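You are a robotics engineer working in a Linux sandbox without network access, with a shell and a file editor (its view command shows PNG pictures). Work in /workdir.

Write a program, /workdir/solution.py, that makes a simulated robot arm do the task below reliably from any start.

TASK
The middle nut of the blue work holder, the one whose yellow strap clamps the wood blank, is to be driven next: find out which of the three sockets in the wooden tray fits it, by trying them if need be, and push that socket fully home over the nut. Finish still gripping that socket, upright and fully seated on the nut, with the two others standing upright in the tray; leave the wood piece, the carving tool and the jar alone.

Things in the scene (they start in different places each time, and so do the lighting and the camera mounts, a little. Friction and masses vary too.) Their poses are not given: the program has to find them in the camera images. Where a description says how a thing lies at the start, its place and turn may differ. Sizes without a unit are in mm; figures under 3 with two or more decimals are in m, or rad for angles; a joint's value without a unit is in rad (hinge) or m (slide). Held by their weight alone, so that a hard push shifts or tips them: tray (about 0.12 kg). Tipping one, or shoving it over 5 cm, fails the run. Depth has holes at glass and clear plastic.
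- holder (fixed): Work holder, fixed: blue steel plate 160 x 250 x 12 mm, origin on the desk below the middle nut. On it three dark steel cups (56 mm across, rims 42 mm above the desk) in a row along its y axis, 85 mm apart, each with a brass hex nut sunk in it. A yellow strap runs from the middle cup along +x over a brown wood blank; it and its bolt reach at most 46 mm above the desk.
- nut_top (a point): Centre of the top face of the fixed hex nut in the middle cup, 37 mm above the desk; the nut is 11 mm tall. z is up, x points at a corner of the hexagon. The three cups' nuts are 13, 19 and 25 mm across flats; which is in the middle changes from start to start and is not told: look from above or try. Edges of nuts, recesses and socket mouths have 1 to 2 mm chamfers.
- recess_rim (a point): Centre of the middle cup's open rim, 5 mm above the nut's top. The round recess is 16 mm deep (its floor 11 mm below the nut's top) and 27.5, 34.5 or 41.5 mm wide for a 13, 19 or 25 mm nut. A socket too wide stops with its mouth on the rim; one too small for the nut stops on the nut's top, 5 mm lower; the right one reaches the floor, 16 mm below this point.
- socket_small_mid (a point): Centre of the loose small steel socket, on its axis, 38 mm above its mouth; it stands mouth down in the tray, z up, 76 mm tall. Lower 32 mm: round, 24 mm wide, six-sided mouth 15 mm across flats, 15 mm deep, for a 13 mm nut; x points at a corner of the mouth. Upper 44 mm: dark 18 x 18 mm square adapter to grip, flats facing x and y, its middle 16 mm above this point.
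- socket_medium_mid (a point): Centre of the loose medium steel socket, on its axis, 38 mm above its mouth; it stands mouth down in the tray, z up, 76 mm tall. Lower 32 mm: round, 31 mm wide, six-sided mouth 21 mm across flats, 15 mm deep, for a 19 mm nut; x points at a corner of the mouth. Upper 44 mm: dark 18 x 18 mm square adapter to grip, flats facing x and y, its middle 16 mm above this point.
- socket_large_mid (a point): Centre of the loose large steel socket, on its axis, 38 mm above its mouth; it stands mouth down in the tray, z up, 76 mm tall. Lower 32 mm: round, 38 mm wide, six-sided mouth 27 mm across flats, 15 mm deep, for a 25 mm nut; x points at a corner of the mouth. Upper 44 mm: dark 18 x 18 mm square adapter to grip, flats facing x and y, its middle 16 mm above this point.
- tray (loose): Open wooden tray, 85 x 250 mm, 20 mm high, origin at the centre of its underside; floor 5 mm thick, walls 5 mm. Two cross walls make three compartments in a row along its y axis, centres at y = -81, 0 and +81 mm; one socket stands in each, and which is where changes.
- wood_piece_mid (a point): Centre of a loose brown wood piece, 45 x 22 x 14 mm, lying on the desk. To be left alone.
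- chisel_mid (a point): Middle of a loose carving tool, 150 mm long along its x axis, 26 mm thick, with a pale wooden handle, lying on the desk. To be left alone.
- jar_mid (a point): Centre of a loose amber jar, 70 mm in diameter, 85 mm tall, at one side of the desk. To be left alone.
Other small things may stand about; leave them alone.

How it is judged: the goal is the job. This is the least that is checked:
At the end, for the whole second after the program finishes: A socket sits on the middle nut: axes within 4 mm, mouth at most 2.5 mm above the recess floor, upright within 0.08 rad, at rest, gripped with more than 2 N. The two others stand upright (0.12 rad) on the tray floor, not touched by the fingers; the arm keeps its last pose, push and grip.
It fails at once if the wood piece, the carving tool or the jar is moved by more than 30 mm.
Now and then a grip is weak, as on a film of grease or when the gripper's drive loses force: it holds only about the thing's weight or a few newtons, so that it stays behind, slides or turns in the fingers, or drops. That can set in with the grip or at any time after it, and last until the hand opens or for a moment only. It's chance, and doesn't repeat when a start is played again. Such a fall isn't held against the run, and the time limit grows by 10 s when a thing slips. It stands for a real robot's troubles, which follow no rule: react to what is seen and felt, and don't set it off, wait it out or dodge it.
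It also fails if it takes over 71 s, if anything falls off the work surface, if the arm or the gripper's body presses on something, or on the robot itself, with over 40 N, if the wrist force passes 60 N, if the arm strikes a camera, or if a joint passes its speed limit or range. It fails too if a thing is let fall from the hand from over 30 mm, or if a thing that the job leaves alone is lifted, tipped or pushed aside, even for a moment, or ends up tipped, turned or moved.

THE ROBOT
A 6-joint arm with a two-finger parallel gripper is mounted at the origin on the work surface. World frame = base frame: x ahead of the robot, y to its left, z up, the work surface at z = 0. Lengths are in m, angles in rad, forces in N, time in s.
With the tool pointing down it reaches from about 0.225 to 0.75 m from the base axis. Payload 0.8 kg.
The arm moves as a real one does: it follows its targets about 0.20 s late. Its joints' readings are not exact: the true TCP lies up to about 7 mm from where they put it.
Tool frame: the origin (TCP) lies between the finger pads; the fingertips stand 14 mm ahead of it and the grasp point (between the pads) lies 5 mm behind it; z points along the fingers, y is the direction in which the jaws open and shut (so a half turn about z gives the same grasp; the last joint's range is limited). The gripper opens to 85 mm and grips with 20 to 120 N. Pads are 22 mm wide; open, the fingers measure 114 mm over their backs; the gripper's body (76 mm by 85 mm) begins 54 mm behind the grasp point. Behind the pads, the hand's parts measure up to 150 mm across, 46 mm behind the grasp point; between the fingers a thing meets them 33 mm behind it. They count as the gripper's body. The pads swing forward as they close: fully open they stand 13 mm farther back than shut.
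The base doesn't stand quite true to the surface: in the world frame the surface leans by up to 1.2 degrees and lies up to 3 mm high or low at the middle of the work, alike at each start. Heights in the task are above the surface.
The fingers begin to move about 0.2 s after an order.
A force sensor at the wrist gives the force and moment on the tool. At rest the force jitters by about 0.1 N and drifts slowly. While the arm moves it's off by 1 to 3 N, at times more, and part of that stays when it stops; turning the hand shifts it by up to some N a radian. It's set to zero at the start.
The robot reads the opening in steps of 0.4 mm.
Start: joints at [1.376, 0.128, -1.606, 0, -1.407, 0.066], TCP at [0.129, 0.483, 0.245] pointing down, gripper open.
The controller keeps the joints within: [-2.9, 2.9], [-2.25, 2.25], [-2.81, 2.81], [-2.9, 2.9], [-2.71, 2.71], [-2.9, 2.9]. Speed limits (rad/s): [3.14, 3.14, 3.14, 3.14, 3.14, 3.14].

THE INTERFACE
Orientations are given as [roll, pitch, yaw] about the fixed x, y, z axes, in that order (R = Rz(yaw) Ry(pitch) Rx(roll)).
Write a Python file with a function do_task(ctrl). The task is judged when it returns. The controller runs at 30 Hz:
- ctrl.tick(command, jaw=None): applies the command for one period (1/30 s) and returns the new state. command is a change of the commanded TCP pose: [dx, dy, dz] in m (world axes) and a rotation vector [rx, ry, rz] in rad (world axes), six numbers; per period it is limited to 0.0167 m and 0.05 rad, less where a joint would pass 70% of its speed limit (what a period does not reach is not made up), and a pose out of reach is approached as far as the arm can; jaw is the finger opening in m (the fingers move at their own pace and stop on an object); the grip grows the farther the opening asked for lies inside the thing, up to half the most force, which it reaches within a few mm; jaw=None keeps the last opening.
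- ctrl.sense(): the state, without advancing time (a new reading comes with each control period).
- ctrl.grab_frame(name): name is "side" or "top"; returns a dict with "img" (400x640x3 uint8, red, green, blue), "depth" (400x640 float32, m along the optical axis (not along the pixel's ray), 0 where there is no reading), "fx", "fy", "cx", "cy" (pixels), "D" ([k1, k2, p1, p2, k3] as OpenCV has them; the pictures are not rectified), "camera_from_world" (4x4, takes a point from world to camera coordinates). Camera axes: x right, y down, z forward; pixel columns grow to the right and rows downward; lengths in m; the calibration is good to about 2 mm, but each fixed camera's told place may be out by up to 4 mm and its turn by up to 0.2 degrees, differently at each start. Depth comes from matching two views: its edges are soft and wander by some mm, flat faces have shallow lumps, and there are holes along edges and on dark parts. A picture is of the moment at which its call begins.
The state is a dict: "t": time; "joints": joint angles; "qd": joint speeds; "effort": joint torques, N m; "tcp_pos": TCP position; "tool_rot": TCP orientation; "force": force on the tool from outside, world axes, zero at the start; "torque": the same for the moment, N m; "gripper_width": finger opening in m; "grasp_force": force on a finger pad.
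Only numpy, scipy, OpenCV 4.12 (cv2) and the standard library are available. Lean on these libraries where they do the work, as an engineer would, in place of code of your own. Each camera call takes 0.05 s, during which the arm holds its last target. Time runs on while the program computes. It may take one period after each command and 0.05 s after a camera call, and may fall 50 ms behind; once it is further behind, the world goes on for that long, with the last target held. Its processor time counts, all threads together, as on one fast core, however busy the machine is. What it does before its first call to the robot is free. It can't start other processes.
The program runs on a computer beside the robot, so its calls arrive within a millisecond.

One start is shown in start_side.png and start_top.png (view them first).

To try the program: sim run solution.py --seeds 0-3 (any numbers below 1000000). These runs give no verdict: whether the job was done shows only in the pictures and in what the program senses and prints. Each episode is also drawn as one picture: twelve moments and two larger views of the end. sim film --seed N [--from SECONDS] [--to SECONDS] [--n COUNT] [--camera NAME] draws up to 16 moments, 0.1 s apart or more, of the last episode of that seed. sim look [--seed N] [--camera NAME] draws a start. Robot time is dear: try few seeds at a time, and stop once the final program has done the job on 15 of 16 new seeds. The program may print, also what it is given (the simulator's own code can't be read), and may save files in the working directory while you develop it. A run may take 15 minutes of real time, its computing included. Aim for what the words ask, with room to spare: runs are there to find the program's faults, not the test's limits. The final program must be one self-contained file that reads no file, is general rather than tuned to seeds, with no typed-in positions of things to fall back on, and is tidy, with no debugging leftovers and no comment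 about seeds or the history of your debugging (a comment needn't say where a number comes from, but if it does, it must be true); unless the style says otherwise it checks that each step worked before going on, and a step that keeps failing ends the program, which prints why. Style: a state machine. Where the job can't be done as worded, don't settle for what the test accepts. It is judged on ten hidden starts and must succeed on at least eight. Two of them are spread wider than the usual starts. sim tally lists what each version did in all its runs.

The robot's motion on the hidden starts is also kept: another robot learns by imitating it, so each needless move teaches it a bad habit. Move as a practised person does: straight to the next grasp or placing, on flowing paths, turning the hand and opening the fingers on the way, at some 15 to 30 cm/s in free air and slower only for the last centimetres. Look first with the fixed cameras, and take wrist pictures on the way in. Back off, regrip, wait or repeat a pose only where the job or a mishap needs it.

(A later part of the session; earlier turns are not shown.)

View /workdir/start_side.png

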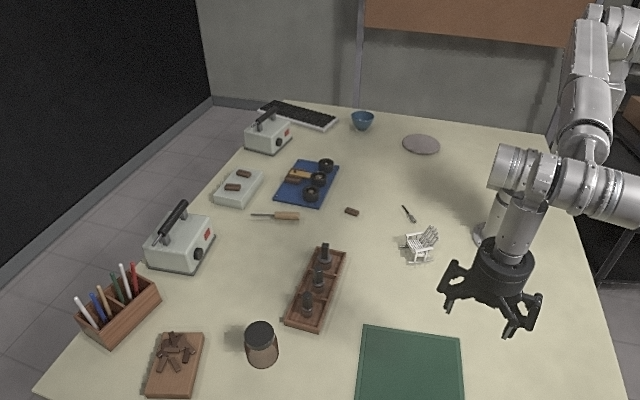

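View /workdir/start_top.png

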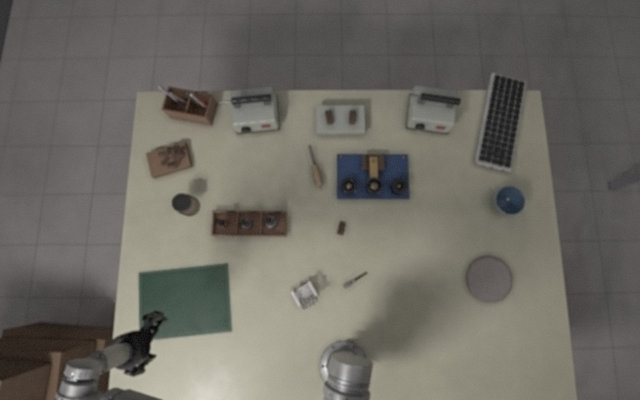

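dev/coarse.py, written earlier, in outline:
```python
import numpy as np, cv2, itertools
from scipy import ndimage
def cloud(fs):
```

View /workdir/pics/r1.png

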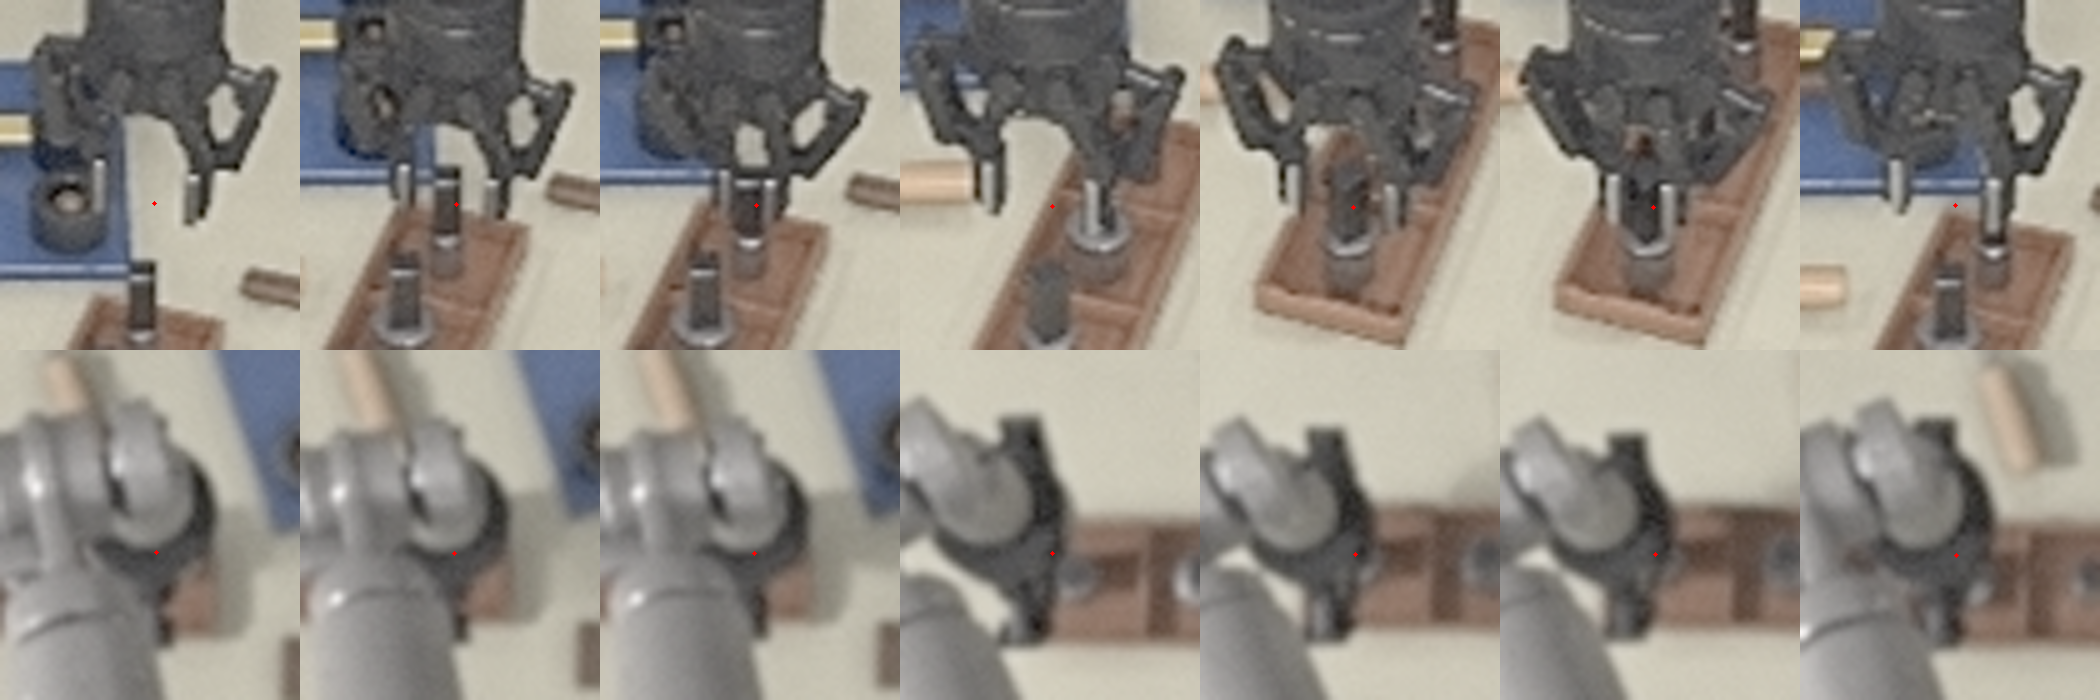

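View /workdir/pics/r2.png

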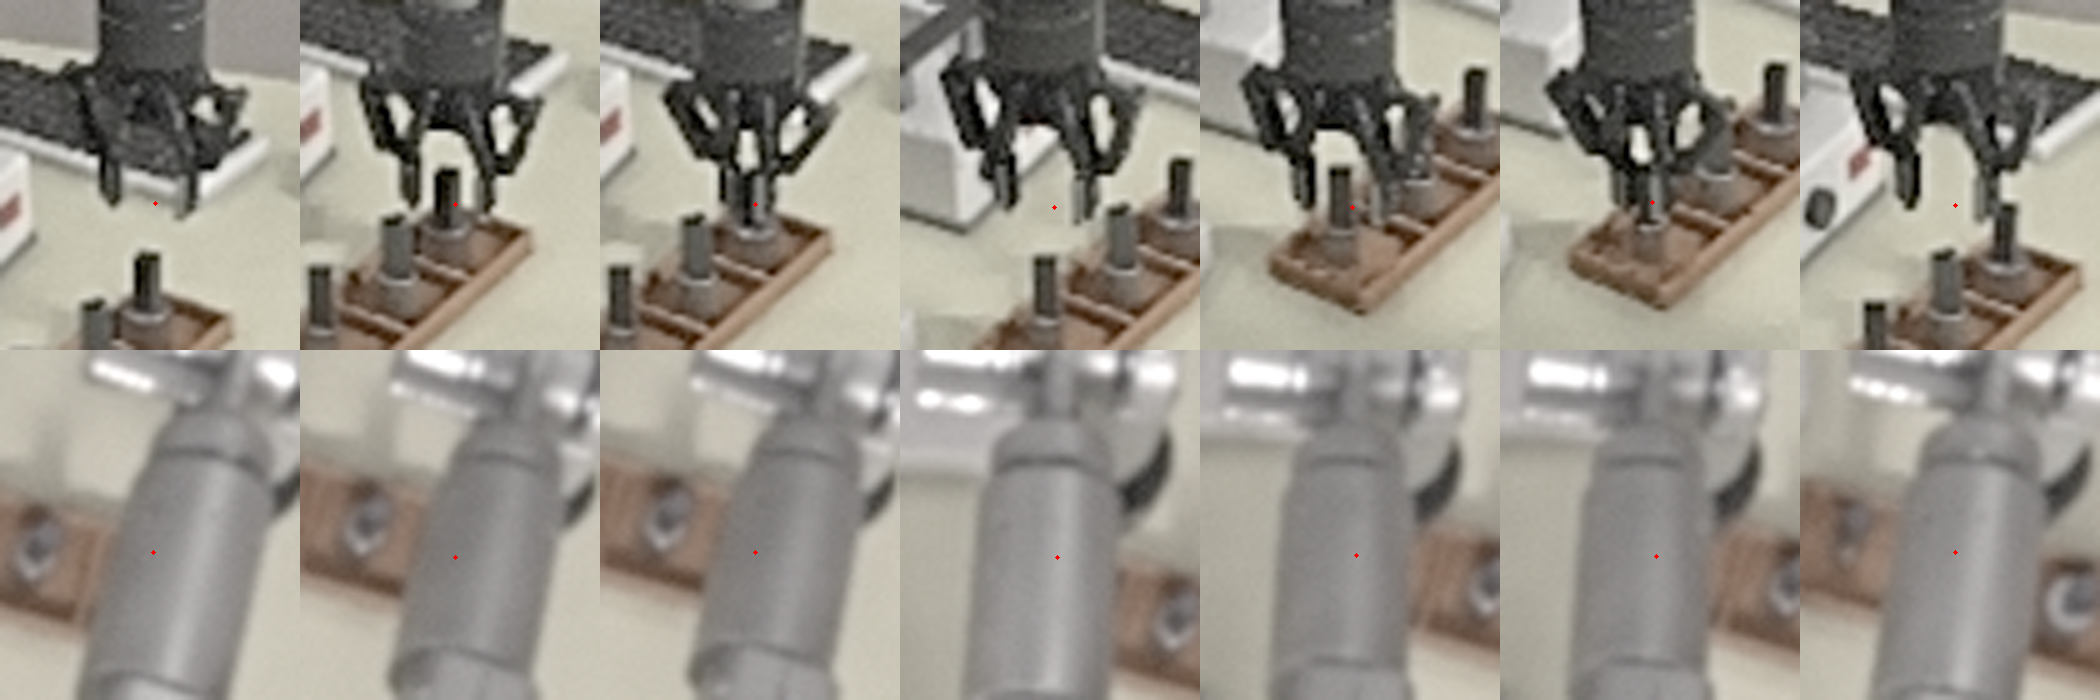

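```bash
cd /workdir; rm data/e1_*; cat > dev/g.py <<'E'
import pickle,sys;sys.path.insert(0,'dev')
from coarse import *
from scipy.spatial.transform import Rotation as Ro
rows=[]
for sd in(1,2):
    fr,sc,log,pics=pickle.load(open(f'data/r{sd}.pkl','rb'))
    s0=dict(tcp_pos=np.array([0.12884228, 0.48278554, 0.24485727]),tool_rot=[np.pi,0,1.31])
    r=[]
    for tag,s,f in [('',s0,fr)]+[pics[i] for i in(0,3,4)]:
        P=cloud(f['side']);R=Ro.from_euler('xyz',s['tool_rot']).as_matrix();Q=(P-s['tcp_pos'])@R
        m=(np.hypot(Q[...,0],Q[...,1])<.08)&(Q[...,2]<.02)&(Q[...,2]>-.26);q=Q[m]*1000
        col=np.clip(f['side'][0]['img'][m].astype(int)*1.5,0,255)
        im=np.full((600,480,3),(200,255,255),'u1')
        for z in range(-250,1,50): cv2.line(im,(0,540+2*z),(480,540+2*z),(255,180,180))
        for x in(0,20,40,60): cv2.line(im,(320+2*x,0),(320+2*x,600),(255,180,180))
        for p,c in zip(q,col):
            cv2.circle(im,(int(160+2*p[1]),int(540+2*p[2])),1,c.tolist(),-1);cv2.circle(im,(int(320+2*np.hypot(p[0],p[1])),int(540+2*p[2])),1,c.tolist(),-1)
        r.append(im)
    rows.append(np.hstack(r))
cv2.imwrite('pics/a.png',np.vstack(rows))
fr,sc,log,pics=pickle.load(open(f'data/r1.pkl','rb'))
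a=np.mean([g['img'] for g in fr['side']],0)[130:340,410:590];b=np.mean([g['img'] for g in pics[3][2]['side']],0)[60:270,230:410]
cv2.imwrite('pics/b.png',cv2.resize((255*(np.hstack([a,b])/255)**.6).astype('u1')[...,::-1],None,fx=5,fy=5,interpolation=cv2.INTER_CUBIC))
# are depth lumps fixed in time?
d=[pics[i][2]['side'][j]['depth'][300:380,200:260].astype(float) for i,j in((0,0),(0,1),(3,0),(6,1))]
for x in d[1:]:
    m=(x>0)&(d[0]>0);e=np.where(m,x-d[0],0);print(e.std(),cv2.GaussianBlur(e,(0,0),3).std())
E
python3 dev/g.py
```

View /workdir/pics/a.png

View /workdir/pics/b.png

```text
0.0025748082431154514 0.0010892594500799726
0.0025520628712103455 0.0010043430106683334
0.0025450021640016354 0.0010137150988075796
```

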